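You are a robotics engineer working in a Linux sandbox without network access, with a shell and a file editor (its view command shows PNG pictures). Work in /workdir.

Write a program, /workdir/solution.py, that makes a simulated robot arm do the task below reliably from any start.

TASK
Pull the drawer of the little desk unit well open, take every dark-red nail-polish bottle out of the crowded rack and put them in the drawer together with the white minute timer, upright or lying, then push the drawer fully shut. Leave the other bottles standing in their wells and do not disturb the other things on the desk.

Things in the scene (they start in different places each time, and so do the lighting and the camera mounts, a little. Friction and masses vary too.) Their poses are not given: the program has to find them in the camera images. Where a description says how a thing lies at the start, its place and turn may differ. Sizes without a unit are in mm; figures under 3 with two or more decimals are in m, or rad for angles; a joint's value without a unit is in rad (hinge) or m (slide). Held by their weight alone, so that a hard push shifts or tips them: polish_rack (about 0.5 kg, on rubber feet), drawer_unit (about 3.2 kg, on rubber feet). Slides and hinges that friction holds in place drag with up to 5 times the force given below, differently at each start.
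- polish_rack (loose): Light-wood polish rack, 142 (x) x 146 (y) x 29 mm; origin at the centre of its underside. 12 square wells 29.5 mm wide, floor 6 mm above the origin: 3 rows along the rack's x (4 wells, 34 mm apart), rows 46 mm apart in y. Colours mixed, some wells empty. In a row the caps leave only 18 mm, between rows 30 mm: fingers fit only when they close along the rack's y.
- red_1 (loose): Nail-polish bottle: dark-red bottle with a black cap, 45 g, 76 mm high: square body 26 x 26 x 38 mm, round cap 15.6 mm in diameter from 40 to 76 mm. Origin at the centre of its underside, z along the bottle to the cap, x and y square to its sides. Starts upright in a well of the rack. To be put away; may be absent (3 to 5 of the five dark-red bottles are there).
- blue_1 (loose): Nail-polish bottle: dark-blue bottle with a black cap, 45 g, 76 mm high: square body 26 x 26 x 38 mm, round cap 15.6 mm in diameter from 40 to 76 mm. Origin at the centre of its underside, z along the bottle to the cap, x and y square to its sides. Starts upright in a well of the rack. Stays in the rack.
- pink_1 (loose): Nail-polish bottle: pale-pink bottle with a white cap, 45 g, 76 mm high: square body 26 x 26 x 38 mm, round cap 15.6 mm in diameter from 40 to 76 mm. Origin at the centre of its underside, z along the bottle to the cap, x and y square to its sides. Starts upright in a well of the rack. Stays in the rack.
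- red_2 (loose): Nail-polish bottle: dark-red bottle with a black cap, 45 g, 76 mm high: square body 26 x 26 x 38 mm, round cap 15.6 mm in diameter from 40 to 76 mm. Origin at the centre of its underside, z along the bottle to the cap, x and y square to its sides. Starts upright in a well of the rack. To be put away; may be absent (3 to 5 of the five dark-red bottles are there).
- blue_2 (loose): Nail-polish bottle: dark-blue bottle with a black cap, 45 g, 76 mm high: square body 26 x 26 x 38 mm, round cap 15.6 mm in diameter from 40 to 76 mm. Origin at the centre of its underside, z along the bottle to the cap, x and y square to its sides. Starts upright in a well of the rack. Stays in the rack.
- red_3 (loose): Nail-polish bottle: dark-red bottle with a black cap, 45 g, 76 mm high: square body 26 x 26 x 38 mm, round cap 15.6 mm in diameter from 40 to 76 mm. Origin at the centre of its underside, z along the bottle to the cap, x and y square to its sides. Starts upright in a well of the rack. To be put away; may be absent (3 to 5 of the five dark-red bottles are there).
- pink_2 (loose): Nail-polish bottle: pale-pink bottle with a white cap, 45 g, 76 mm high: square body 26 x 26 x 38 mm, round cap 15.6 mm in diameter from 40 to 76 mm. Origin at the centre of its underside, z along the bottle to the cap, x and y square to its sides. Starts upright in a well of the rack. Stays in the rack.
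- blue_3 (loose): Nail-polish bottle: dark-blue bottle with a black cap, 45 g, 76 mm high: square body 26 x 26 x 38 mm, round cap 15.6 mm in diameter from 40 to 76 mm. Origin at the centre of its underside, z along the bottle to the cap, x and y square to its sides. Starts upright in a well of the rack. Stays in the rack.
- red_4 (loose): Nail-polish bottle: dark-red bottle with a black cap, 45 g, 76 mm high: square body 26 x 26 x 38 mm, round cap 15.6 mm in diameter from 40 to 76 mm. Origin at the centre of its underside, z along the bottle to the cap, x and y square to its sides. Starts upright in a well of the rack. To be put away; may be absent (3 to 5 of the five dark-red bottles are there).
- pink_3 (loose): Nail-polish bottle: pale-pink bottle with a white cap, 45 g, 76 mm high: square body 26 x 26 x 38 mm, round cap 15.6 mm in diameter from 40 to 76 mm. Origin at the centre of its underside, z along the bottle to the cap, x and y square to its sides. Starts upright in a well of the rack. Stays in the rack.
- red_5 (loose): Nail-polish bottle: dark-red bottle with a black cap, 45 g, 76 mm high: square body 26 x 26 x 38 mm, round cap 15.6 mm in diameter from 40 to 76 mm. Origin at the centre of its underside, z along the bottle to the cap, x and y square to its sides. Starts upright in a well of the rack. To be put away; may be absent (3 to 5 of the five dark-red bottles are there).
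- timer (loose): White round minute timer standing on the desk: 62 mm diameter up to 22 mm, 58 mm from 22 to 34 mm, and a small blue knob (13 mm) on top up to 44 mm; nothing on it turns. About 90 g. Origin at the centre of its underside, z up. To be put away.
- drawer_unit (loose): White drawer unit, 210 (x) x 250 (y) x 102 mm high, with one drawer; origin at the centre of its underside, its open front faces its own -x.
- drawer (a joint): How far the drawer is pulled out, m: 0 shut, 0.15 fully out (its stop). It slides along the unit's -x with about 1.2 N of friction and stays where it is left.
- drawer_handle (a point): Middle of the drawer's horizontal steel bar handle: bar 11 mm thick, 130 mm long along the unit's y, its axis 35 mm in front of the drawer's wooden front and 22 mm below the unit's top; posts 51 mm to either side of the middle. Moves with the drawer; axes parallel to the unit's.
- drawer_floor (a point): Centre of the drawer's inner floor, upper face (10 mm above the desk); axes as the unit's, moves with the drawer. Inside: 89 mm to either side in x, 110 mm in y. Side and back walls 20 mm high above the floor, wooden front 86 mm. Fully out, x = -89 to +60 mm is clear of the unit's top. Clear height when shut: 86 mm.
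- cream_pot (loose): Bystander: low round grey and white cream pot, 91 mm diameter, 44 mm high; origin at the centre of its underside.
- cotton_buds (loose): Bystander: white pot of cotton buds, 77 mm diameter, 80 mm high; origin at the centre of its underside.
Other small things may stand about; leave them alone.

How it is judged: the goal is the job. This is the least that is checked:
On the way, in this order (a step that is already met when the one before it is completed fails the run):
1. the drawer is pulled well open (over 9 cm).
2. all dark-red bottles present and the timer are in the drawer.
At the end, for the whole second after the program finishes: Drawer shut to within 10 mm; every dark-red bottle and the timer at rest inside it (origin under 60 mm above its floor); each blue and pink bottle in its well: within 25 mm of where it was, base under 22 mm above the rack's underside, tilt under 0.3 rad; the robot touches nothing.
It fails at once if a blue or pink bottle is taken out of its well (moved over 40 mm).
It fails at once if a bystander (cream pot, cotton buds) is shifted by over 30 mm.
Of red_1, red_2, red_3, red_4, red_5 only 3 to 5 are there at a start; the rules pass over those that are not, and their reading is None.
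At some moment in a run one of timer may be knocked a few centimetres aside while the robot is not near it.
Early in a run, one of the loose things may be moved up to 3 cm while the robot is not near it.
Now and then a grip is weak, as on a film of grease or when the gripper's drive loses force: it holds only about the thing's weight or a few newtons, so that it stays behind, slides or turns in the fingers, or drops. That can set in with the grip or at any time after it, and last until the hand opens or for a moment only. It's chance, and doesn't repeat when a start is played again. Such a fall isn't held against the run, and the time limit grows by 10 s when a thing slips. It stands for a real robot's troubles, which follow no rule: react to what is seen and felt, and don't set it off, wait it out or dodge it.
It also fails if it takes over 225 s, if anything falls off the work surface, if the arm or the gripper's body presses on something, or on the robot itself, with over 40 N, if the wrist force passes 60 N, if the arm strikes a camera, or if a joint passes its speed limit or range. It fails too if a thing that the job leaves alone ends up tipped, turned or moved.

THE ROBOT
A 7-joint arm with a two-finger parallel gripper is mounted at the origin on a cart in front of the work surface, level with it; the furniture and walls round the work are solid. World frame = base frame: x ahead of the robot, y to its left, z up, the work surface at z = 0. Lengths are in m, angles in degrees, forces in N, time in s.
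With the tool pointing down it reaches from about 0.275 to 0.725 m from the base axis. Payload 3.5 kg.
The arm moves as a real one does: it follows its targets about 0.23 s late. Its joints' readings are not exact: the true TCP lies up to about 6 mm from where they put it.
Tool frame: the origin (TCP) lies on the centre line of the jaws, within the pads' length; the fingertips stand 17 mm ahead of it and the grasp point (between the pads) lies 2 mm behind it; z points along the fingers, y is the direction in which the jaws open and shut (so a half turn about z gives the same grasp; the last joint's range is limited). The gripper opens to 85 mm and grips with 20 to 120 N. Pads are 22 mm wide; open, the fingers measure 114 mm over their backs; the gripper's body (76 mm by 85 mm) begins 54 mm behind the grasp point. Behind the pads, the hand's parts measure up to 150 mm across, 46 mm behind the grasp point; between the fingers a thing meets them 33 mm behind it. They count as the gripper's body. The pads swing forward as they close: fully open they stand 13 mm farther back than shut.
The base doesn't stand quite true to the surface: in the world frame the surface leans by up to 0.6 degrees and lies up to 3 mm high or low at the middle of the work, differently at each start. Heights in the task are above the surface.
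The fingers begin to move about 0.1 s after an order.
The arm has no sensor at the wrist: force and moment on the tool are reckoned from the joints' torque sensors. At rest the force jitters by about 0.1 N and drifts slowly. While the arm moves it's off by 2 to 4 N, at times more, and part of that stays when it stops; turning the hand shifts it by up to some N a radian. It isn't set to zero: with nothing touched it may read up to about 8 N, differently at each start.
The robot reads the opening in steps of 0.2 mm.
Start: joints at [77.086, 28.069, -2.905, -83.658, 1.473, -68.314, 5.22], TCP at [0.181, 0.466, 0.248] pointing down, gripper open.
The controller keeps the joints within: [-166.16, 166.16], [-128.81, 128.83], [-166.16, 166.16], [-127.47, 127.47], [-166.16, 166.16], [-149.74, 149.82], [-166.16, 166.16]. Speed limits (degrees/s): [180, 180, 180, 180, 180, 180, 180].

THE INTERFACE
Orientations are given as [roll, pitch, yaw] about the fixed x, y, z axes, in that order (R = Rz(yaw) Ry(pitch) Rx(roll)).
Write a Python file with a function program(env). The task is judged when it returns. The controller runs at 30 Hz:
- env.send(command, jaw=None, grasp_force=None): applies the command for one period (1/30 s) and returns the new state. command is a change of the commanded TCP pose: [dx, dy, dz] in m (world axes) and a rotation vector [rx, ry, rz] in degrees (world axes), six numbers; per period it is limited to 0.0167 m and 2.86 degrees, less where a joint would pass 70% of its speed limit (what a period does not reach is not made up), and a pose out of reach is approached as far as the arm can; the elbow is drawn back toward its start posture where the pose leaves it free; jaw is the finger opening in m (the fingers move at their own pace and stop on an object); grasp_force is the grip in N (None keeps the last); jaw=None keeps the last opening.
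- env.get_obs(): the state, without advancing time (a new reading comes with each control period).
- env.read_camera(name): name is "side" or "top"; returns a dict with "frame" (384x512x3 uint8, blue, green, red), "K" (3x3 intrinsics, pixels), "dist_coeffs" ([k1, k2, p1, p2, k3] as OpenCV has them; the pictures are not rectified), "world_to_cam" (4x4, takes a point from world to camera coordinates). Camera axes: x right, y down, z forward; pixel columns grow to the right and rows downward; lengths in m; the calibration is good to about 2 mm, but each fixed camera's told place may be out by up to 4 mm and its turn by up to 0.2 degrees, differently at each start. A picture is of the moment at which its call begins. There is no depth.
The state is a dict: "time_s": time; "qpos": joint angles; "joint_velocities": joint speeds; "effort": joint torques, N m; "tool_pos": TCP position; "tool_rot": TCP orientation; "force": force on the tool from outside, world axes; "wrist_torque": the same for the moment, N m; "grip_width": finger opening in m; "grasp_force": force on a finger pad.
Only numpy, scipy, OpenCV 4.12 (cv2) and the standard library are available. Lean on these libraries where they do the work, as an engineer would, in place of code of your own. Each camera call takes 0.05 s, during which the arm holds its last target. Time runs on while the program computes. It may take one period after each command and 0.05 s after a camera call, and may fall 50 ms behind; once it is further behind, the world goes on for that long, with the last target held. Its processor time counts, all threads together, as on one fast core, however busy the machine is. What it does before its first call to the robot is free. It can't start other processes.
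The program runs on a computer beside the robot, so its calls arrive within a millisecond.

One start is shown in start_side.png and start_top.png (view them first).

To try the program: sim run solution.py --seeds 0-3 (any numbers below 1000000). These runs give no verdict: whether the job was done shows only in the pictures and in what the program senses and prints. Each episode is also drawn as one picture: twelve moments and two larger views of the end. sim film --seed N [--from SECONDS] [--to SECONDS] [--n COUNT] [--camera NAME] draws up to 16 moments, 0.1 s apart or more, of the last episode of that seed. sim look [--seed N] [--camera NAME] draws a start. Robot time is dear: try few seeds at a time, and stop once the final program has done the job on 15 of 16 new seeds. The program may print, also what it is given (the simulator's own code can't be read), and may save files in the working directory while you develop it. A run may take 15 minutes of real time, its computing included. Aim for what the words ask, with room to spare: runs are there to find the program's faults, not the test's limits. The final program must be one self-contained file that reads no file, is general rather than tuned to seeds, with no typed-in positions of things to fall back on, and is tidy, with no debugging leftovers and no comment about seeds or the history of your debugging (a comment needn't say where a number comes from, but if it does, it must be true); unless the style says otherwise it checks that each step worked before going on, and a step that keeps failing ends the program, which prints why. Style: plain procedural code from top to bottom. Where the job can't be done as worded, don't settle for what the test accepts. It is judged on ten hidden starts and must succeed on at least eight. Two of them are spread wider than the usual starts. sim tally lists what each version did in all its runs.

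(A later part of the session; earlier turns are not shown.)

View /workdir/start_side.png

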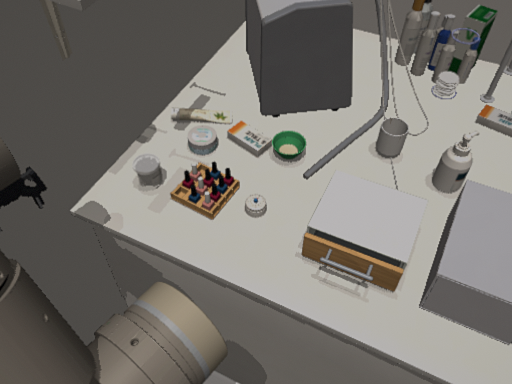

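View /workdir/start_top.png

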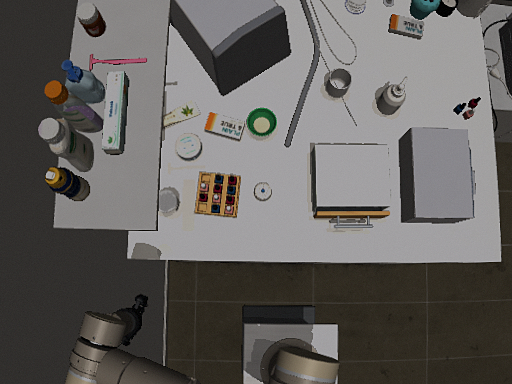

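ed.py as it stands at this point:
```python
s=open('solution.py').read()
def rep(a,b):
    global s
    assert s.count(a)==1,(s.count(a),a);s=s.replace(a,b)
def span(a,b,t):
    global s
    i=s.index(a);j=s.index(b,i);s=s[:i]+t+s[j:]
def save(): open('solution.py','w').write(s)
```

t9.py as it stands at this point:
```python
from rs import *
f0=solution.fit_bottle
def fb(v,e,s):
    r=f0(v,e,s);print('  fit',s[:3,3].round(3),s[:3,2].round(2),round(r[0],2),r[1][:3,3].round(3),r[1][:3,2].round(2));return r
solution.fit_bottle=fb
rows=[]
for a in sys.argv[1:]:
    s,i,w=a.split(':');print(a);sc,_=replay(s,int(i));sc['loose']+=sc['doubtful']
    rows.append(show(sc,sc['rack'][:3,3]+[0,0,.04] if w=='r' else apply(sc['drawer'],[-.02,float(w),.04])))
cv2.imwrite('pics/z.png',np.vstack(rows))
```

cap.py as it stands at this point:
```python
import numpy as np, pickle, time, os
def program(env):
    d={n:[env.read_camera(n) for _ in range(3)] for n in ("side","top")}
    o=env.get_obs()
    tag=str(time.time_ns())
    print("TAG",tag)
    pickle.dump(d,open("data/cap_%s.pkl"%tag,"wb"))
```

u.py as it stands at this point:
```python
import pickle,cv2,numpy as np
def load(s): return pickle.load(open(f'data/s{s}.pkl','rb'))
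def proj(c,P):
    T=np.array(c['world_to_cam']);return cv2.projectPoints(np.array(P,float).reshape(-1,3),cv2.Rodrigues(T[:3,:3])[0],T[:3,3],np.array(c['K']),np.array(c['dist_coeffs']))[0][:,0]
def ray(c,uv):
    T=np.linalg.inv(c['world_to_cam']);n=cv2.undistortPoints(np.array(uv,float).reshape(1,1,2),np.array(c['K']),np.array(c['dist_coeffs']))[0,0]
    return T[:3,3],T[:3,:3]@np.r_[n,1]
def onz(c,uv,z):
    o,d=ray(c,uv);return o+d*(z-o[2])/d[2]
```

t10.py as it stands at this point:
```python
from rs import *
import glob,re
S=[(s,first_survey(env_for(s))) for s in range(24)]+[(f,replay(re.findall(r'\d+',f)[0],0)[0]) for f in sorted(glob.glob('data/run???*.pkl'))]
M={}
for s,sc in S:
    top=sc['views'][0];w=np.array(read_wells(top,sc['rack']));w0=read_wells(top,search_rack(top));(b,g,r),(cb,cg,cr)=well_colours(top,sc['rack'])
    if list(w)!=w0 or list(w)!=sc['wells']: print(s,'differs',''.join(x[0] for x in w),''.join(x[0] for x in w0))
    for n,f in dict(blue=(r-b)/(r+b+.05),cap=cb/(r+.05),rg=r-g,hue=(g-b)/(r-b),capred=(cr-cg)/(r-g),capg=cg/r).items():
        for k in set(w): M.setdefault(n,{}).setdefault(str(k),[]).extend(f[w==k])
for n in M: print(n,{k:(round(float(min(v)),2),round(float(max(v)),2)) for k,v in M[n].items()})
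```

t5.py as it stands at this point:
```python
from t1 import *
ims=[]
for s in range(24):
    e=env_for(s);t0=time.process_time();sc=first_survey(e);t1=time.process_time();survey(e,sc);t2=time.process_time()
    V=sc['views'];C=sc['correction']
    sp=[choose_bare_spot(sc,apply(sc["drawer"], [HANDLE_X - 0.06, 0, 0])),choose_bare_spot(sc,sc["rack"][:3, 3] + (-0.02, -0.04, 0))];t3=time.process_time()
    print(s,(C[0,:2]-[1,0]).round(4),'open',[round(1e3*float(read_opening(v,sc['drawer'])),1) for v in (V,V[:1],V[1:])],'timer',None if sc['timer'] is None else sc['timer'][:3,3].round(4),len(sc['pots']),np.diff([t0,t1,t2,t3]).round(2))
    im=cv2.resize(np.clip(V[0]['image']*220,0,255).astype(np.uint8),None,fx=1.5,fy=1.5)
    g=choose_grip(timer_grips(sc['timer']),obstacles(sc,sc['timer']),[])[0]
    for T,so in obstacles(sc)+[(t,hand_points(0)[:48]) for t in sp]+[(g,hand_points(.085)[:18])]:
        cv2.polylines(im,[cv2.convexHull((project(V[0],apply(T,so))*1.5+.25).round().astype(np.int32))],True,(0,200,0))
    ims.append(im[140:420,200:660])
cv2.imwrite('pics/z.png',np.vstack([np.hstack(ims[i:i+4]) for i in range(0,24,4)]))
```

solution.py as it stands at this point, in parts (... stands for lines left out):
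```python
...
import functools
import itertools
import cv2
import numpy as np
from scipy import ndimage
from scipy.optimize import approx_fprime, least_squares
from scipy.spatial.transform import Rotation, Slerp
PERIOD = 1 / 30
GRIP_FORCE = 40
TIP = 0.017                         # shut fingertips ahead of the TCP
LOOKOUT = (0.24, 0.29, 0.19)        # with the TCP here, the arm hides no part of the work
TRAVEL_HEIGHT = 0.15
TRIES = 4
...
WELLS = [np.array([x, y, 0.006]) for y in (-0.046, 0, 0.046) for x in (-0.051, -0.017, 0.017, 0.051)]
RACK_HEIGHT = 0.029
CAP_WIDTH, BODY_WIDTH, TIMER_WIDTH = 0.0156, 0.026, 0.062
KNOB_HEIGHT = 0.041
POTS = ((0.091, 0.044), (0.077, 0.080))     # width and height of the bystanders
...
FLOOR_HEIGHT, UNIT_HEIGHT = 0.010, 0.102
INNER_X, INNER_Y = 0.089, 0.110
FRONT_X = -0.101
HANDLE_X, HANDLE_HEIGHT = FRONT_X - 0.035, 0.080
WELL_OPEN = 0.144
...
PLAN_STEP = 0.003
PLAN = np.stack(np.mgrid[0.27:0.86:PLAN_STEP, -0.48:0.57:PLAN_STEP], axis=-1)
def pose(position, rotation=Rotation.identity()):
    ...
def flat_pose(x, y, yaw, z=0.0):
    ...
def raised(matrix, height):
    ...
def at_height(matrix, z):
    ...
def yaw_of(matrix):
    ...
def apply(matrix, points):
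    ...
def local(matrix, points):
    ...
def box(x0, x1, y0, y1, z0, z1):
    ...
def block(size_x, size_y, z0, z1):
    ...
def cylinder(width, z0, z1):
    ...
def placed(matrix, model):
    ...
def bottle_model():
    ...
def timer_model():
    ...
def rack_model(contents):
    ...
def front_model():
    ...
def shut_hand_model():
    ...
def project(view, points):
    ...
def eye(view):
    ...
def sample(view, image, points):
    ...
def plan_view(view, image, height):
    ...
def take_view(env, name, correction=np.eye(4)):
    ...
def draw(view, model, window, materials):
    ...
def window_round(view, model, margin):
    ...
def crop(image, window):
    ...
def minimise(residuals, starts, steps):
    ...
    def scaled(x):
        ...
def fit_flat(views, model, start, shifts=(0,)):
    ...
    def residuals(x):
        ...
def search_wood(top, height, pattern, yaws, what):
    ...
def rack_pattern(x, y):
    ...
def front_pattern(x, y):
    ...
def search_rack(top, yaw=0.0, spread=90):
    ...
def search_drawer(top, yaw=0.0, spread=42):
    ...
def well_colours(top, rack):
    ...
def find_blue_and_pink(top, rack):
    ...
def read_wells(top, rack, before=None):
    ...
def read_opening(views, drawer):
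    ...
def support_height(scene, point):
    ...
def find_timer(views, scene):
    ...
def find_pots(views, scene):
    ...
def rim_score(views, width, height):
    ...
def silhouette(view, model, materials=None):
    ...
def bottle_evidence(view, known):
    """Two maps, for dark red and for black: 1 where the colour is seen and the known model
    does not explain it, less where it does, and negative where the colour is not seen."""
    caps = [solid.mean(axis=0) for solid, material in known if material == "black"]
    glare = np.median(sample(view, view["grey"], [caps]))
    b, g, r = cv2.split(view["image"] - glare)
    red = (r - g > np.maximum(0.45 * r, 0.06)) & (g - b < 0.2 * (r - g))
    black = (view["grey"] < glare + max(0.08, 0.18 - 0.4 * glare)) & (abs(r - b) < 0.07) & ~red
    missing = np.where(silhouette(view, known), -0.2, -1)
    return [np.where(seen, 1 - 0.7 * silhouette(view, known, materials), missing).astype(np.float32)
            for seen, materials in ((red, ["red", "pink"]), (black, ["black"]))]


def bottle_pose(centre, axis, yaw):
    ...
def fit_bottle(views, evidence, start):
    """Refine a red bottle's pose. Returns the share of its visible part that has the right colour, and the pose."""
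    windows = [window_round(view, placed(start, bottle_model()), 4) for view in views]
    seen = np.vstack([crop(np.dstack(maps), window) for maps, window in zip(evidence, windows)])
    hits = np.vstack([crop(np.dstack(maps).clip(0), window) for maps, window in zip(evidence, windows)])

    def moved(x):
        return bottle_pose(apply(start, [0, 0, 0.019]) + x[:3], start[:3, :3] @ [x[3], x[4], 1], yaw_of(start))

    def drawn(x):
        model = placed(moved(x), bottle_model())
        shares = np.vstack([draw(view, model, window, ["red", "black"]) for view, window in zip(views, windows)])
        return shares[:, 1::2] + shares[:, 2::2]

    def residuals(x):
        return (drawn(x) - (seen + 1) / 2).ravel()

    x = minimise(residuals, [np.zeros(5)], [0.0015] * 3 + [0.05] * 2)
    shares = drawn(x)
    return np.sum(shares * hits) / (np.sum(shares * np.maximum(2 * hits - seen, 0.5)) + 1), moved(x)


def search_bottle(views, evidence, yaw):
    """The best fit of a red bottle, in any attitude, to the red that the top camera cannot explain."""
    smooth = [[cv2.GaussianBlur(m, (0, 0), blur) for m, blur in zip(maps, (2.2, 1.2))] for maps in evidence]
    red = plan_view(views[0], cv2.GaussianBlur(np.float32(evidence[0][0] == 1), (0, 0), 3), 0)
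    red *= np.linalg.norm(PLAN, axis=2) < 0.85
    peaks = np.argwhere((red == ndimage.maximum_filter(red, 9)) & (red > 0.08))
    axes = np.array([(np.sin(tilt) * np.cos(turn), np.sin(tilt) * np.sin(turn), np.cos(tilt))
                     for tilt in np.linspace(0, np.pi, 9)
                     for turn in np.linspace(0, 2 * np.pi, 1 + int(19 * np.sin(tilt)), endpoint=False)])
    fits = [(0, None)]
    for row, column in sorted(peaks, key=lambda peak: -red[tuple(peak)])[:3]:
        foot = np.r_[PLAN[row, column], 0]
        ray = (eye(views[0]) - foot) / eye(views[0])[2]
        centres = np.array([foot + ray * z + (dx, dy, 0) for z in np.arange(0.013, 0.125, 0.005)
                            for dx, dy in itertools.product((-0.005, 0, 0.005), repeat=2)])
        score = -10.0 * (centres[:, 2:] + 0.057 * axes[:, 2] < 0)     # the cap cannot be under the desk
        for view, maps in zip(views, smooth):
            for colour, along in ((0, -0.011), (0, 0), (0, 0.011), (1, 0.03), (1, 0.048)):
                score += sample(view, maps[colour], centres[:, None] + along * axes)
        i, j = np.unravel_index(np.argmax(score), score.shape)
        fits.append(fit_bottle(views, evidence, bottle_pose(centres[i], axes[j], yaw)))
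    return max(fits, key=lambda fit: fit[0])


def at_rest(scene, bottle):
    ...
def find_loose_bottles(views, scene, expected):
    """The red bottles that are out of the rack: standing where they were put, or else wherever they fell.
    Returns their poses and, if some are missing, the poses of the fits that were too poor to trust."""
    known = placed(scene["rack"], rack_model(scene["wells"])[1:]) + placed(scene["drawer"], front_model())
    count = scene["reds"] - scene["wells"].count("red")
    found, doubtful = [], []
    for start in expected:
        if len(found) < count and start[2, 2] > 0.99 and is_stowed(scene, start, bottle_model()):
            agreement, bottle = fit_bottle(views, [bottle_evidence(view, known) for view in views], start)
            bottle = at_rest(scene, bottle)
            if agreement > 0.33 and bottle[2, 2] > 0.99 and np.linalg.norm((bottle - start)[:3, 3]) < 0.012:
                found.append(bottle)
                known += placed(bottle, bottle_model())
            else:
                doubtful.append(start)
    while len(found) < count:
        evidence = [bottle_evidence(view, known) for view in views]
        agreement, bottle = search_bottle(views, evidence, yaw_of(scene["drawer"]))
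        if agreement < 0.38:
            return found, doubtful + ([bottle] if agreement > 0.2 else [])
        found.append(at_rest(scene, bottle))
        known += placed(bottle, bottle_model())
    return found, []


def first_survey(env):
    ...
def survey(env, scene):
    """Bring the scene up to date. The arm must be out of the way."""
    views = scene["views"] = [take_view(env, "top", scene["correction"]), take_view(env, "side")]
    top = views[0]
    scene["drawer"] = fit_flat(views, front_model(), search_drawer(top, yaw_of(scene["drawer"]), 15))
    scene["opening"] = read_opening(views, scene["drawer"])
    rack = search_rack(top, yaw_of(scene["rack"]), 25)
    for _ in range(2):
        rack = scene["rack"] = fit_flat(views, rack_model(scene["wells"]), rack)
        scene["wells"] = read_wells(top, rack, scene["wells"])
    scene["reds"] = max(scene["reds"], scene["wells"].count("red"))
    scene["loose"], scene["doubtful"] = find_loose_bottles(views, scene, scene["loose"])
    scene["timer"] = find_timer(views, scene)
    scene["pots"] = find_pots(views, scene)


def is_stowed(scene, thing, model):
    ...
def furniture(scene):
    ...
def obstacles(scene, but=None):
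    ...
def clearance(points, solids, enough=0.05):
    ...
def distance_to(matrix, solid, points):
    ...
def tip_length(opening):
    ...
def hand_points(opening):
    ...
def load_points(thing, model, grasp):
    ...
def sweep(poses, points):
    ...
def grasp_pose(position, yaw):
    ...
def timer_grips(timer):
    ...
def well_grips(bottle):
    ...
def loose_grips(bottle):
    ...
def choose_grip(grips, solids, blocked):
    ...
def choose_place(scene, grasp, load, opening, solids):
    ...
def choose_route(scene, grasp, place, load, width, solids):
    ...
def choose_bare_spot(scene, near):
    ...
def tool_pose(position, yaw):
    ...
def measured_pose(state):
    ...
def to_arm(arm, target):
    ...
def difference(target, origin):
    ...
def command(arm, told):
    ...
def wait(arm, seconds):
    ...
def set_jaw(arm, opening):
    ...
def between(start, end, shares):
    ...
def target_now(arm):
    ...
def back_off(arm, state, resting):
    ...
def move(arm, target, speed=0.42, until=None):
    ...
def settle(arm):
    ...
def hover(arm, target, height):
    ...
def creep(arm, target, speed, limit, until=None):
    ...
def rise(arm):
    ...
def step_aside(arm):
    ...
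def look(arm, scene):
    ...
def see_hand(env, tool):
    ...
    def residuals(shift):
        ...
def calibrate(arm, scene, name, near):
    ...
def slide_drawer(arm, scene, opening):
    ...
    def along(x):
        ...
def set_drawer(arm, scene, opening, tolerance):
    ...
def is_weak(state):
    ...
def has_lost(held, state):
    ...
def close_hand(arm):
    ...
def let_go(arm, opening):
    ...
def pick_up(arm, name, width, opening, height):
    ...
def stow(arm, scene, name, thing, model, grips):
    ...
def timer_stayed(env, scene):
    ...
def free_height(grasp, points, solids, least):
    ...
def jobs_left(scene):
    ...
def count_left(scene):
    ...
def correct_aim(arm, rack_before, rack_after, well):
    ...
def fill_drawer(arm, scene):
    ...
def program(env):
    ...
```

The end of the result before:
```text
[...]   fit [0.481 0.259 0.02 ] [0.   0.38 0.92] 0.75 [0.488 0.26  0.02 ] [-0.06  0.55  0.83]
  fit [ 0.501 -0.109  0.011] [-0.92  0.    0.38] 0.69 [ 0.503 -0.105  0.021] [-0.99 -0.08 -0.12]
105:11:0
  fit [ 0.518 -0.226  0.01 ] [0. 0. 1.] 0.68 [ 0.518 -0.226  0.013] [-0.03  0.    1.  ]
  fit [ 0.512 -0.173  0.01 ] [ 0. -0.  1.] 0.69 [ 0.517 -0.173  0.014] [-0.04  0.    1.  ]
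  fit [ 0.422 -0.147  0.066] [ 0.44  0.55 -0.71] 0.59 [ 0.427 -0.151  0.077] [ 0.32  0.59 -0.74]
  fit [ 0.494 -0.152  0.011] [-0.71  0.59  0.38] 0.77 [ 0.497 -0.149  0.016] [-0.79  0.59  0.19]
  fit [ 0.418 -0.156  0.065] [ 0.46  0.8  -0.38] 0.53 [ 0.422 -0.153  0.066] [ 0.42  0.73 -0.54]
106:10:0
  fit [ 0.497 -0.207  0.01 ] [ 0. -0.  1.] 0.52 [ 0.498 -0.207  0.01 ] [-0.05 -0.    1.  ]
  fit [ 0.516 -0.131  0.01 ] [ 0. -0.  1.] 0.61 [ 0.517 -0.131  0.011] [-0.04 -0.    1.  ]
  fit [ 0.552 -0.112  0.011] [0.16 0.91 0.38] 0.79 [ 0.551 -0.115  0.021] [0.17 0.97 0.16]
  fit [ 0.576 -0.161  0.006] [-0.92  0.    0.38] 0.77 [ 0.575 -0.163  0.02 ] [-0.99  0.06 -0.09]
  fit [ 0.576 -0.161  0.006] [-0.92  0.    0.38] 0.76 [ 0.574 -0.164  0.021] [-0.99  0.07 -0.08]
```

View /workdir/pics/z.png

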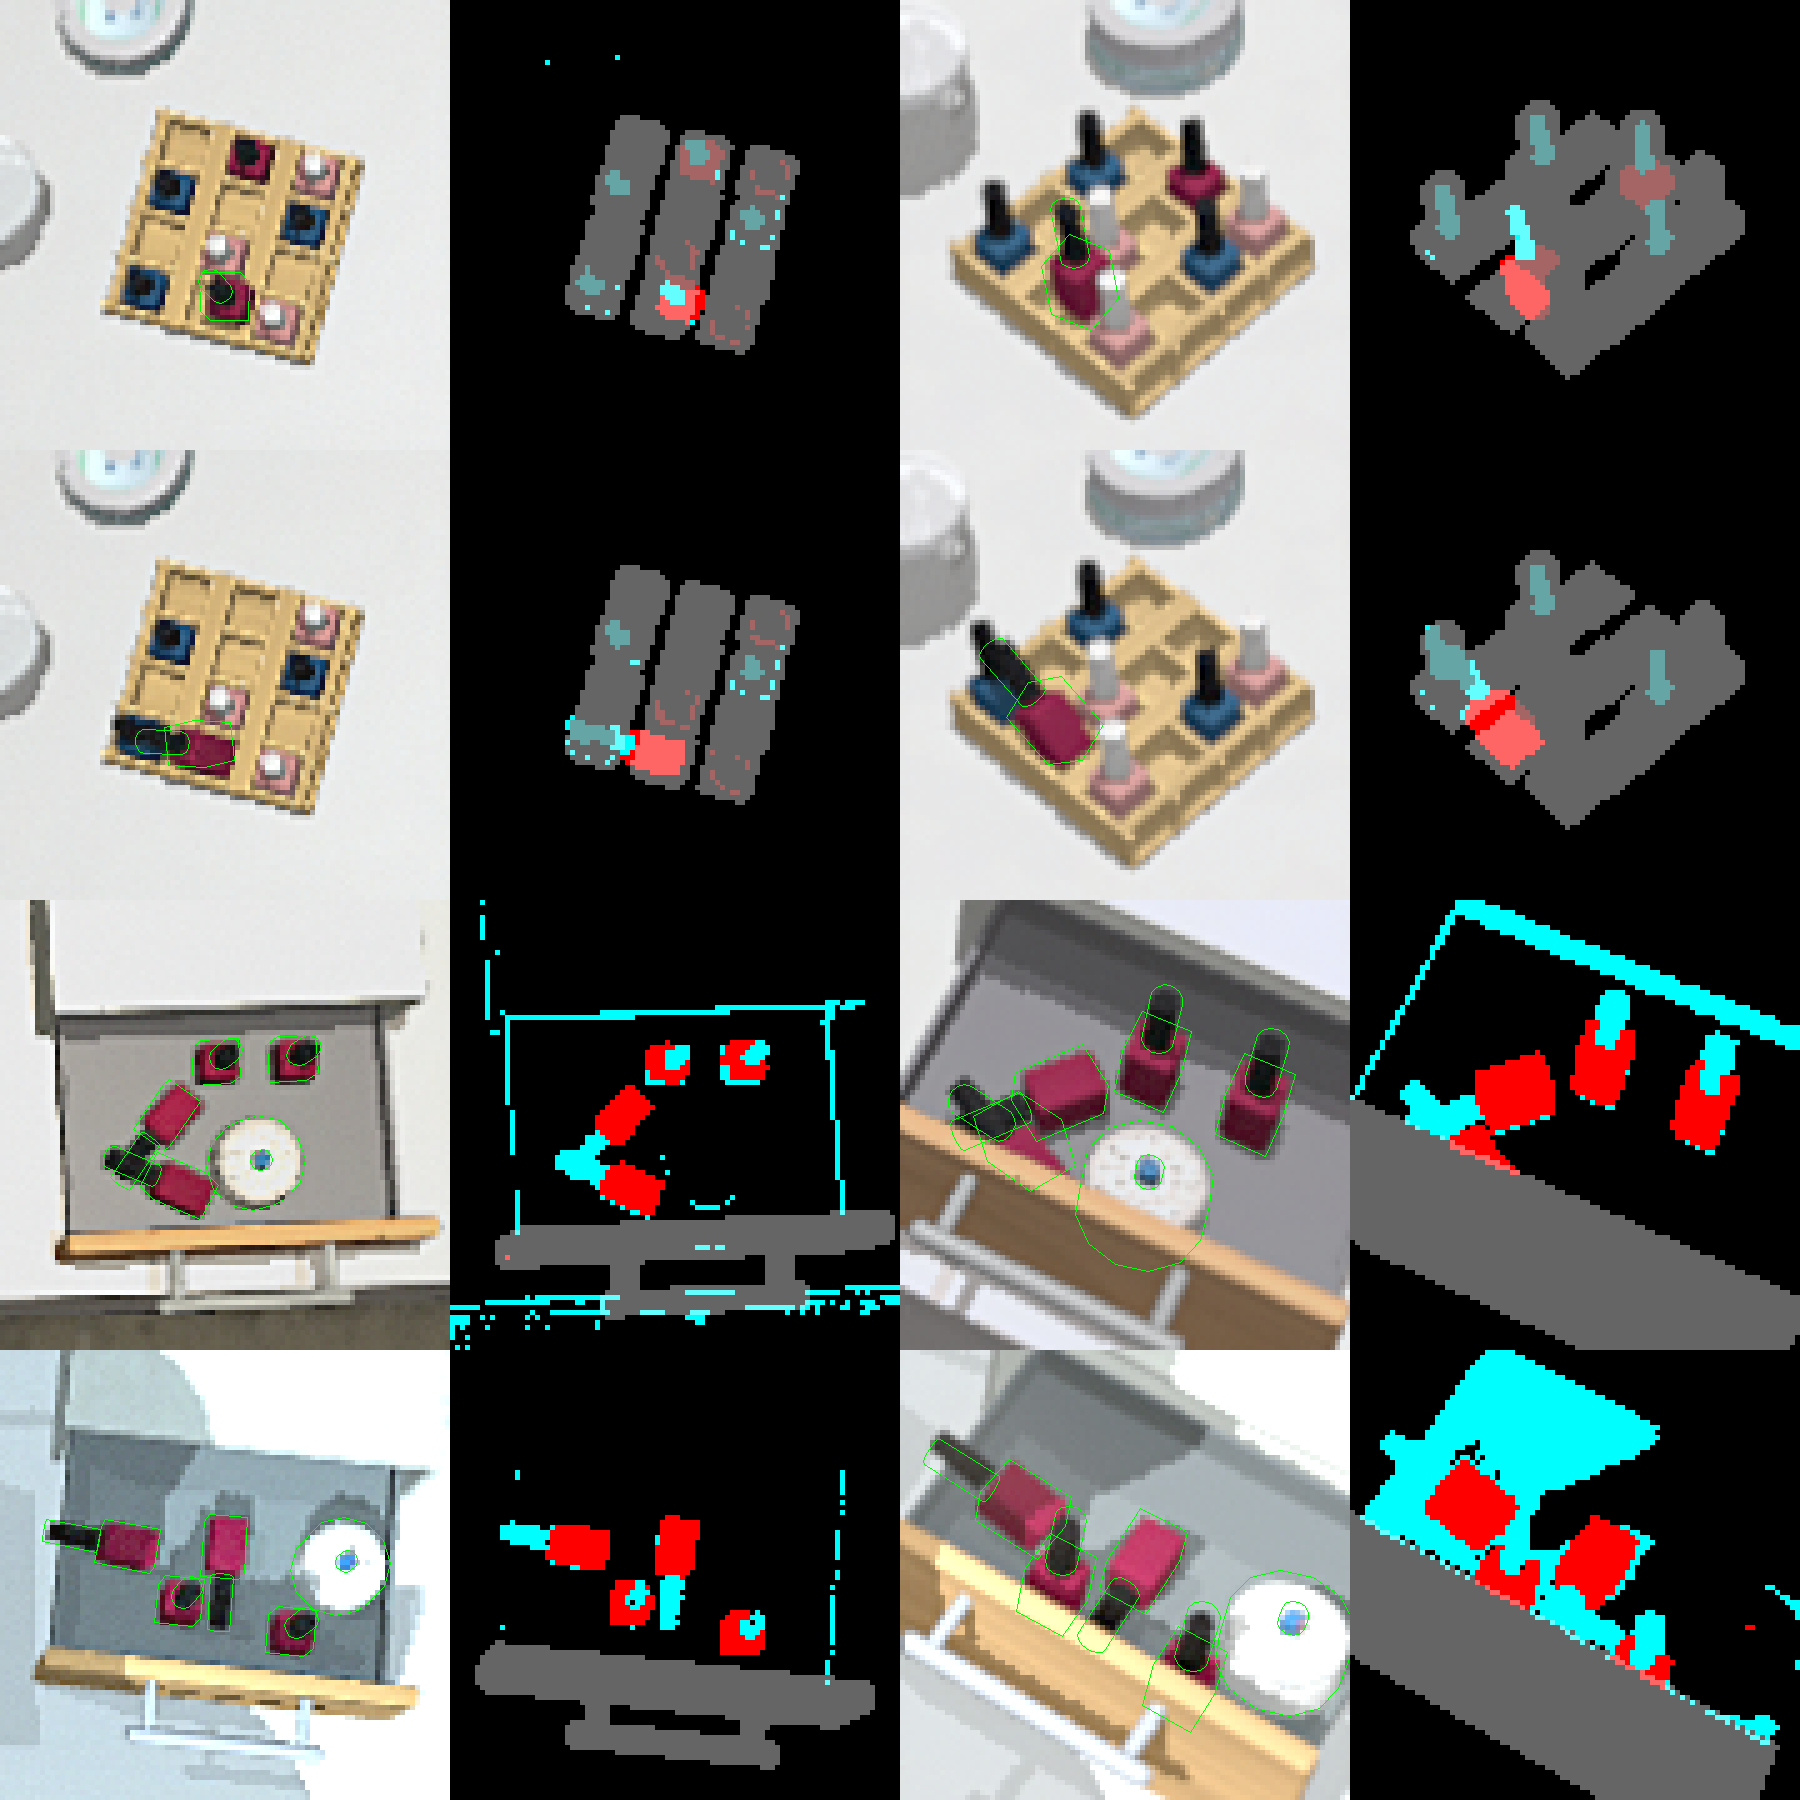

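```bash
cd /workdir; export OPENBLAS_NUM_THREADS=1; python3 - <<'E'
from ed import *
rep('''        score = -10.0 * (centres[:, 2:] + 0.057 * axes[:, 2] < 0)     # the cap cannot be under the desk
''','''        # The lower the likelier, but the cap cannot be under the desk.
        score = -20 * centres[:, 2:] - 10 * (centres[:, 2:] + 0.057 * axes[:, 2] < 0)
''')
rep("missing = np.where(silhouette(view, known), -0.2, -1)",'missing = np.select([silhouette(view, known, ["base"]), silhouette(view, known)], [0, -0.2], -1)')
rep("and negative where the colour is not seen.","and down to -1 where it is not seen though nothing hides it.")
rep("2 * hits - seen, 0.5)","2 * hits - seen, 0.35)")
rep('''    scene["timer"] = find_timer(views, scene)
''','')
rep('''    scene["loose"], scene["doubtful"] =''','''    scene["timer"] = find_timer(views, scene)
    scene["loose"], scene["doubtful"] =''')
rep('''    count = scene["reds"] -''','''    if scene["timer"] is not None:
        known += placed(scene["timer"], timer_model())
    count = scene["reds"] -''')
save()
E
python3 t9.py 104:11:r 105:11:0 105:6:r
sim run cap.py --seeds 24-53 > cap.log; python3 - <<'E'
import re,os
for s,g in re.findall(r'seed (\d+):.*?TAG (\d+)',open('cap.log').read(),re.S): os.rename(f'data/cap_{g}.pkl',f'data/s{s}.pkl')
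E
sed -i 's/range(24)/range(54)/' t10.py; sed -i 's/for s in range(24)/for s in range(24,54)/; s/ims\[i:i+4\]) for i in range(0,24,4)/ims[i:i+5]) for i in range(0,30,5)/; s/im\[140:420,200:660\]/im[140:420,220:630]/' t5.py; python3 t10.py & python3 t5.py; wait
```

View /workdir/pics/z.png

```text
104:11:r
  fit [ 0.435 -0.196  0.01 ] [ 0. -0.  1.] 0.51 [ 0.435 -0.197  0.011] [-0.    0.01  1.  ]
  fit [ 0.501 -0.109  0.011] [-0.92  0.    0.38] 0.71 [ 0.503 -0.104  0.022] [-0.99 -0.09 -0.12]
  fit [0.482 0.264 0.015] [0.   0.38 0.92] 0.82 [0.488 0.264 0.015] [-0.03  0.53  0.85]
  fit [ 0.501 -0.109  0.011] [-0.92  0.    0.38] 0.71 [ 0.502 -0.105  0.021] [-0.99 -0.08 -0.09]
105:11:0
  fit [ 0.518 -0.226  0.01 ] [0. 0. 1.] 0.68 [ 0.518 -0.226  0.013] [-0.03  0.    1.  ]
  fit [ 0.512 -0.173  0.01 ] [ 0. -0.  1.] 0.69 [ 0.517 -0.173  0.015] [-0.04  0.    1.  ]
  fit [ 0.423 -0.158  0.05 ] [ 0.46  0.8  -0.38] 0.62 [ 0.425 -0.16   0.047] [ 0.41  0.84 -0.35]
  fit [ 0.494 -0.152  0.011] [-0.71  0.59  0.38] 0.78 [ 0.496 -0.15   0.017] [-0.78  0.6   0.18]
  fit [ 0.428 -0.162  0.038] [ 0.31  0.95 -0.  ] 0.55 [ 0.428 -0.162  0.038] [ 0.31  0.95 -0.  ]
105:6:r
  fit [0.527 0.174 0.021] [-0.16  0.91  0.38] 0.85 [0.533 0.177 0.029] [-0.35  0.86  0.37]
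  fit [0.567 0.126 0.031] [-0.16  0.91  0.38] 0.76 [0.569 0.129 0.029] [-0.21  0.88  0.42]
  fit [0.567 0.126 0.031] [-0.16  0.91  0.38] 0.76 [0.569 0.129 0.029] [-0.21  0.88  0.42]
24 [-0.004  -0.0037] open [5.0, 5.5, 4.5] timer [0.589  0.0749 0.    ] 4 [1.25 0.76 0.04]
25 [-0.0045 -0.001 ] open [11.5, 11.5, 11.0] timer [0.7077 0.1258 0.    ] 4 [1.14 0.59 0.05]
26 [0.0011 0.0005] open [7.0, 8.0, 6.5] timer [0.6596 0.1799 0.    ] 5 [1.18 0.63 0.05]
27 [-0.005  -0.0142] open [5.5, 5.5, 4.5] timer [0.7055 0.0964 0.    ] 5 [1.13 0.55 0.05]
28 [-0.0019 -0.0045] open [14.0, 14.5, 13.5] timer [0.6348 0.1295 0.    ] 4 [1.18 0.64 0.05]
29 [-0.0018 -0.0023] open [11.5, 11.5, 9.5] timer [0.6376 0.166  0.    ] 4 [1.16 0.6  0.04]
30 [-0.0019  0.0002] open [9.0, 9.5, 8.0] timer [0.6938 0.1273 0.    ] 4 [1.18 0.58 0.05]
31 [ 0.0001 -0.    ] open [10.5, 10.5, 9.5] timer [0.6601 0.2412 0.    ] 3 [1.15 0.67 0.04]
32 [-0.0011 -0.001 ] open [2.0, 2.5, 1.0] timer [0.6829 0.1719 0.    ] 4 [1.11 0.56 0.04]
33 [ 0.0037 -0.0025] open [4.5, 5.0, 3.5] timer [0.6784 0.0618 0.    ] 3 [1.17 0.66 0.05]
34 [-0.0025 -0.0044] open [13.5, 14.0, 13.0] timer [0.6774 0.205  0.    ] 4 [1.15 0.64 0.04]
35 [-0.0003 -0.0053] open [6.0, 7.5, 5.0] timer [0.6605 0.1896 0.    ] 5 [1.33 0.65 0.04]
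36 [-0.0065 -0.0037] open [18.5, 19.0, 18.0] timer [0.5929 0.0737 0.    ] 4 [1.19 0.66 0.04]
37 [0.0017 0.0049] open [10.0, 11.0, 9.5] timer [0.7082 0.0708 0.    ] 4 [1.26 0.64 0.05]
38 [-0.0021 -0.0007] open [8.5, 9.0, 8.5] timer [0.6262 0.0649 0.    ] 4 [1.25 0.64 0.04]
39 [-0.0014 -0.0059] open [19.5, 20.5, 19.0] timer [0.6499 0.2004 0.    ] 5 [1.17 0.59 0.05]
40 [-0.0074 -0.0004] open [20.0, 20.5, 19.0] timer [0.6459 0.1296 0.    ] 4 [1.06 0.58 0.04]
41 [-0.0045  0.0041] open [2.5, 2.5, 2.5] timer [0.6476 0.2127 0.    ] 4 [1.18 0.61 0.06]
42 [-0.0071 -0.0035] open [9.0, 10.0, 8.5] timer [0.6448 0.0378 0.    ] 4 [1.18 0.61 0.04]
43 [ 0.0011 -0.0069] open [14.5, 15.0, 13.5] timer [0.5948 0.0582 0.    ] 4 [1.11 0.56 0.04]
44 [0.0013 0.0029] open [17.0, 17.0, 16.5] timer [0.6041 0.068  0.    ] 5 [1.14 0.56 0.05]
45 [-0.0046  0.004 ] open [6.0, 6.5, 5.5] timer [0.5887 0.1241 0.    ] 5 [1.14 0.57 0.06]
46 [-0.0025  0.0022] open [9.0, 9.5, 8.0] timer [0.6373 0.0358 0.    ] 4 [1.28 0.57 0.04]
47 [ 0.0013 -0.0042] open [2.0, 2.5, 1.0] timer [0.6752 0.1007 0.    ] 4 [1.17 0.65 0.04]
48 [-0.0033  0.0043] open [20.5, 21.5, 20.5] timer [0.6352 0.2638 0.    ] 4 [1.15 0.54 0.04]
49 [-0.0068 -0.0066] open [5.0, 5.5, 4.0] timer [0.5999 0.1286 0.    ] 4 [1.26 0.74 0.06]
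50 [-0.0034 -0.0076] open [13.5, 14.5, 13.0] timer [0.6908 0.1625 0.    ] 3 [1.72 0.8  0.07]
51 [-0.0033  0.0023] open [5.0, 5.5, 4.5] timer [0.6886 0.0802 0.    ] 4 [1.76 0.89 0.08]
52 [-0.0057 -0.0049] open [3.5, 4.5, 2.5] timer [0.5827 0.1422 0.    ] 4 [1.8  0.89 0.07]
53 [-0.0042 -0.0056] open [16.0, 16.5, 15.5] timer [0.6753 0.0729 0.    ] 4 [1.75 0.85 0.08]
data/run108.pkl differs brrepebbprpe brrepebbprpe
blue {'red': (0.2, 0.55), 'pink': (0.1, 0.23), 'blue': (-0.66, -0.11), 'empty': (0.32, 0.53)}
cap {'red': (0.03, 0.52), 'pink': (0.93, 1.54), 'blue': (0.13, 0.8), 'empty': (0.18, 0.57)}
rg {'red': (0.11, 0.33), 'pink': (0.09, 0.25), 'blue': (-0.11, -0.02), 'empty': (0.09, 0.3)}
hue {'red': (-0.44, -0.0), 'pink': (-0.07, 0.26), 'blue': (0.43, 0.61), 'empty': (0.44, 0.83)}
capred {'red': (-0.13, 0.1), 'pink': (-0.32, 0.32), 'blue': (-0.96, 0.21), 'empty': (0.34, 1.48)}
capg {'red': (0.01, 0.6), 'pink': (1.06, 1.66), 'blue': (0.2, 1.93), 'empty': (0.4, 1.07)}
```

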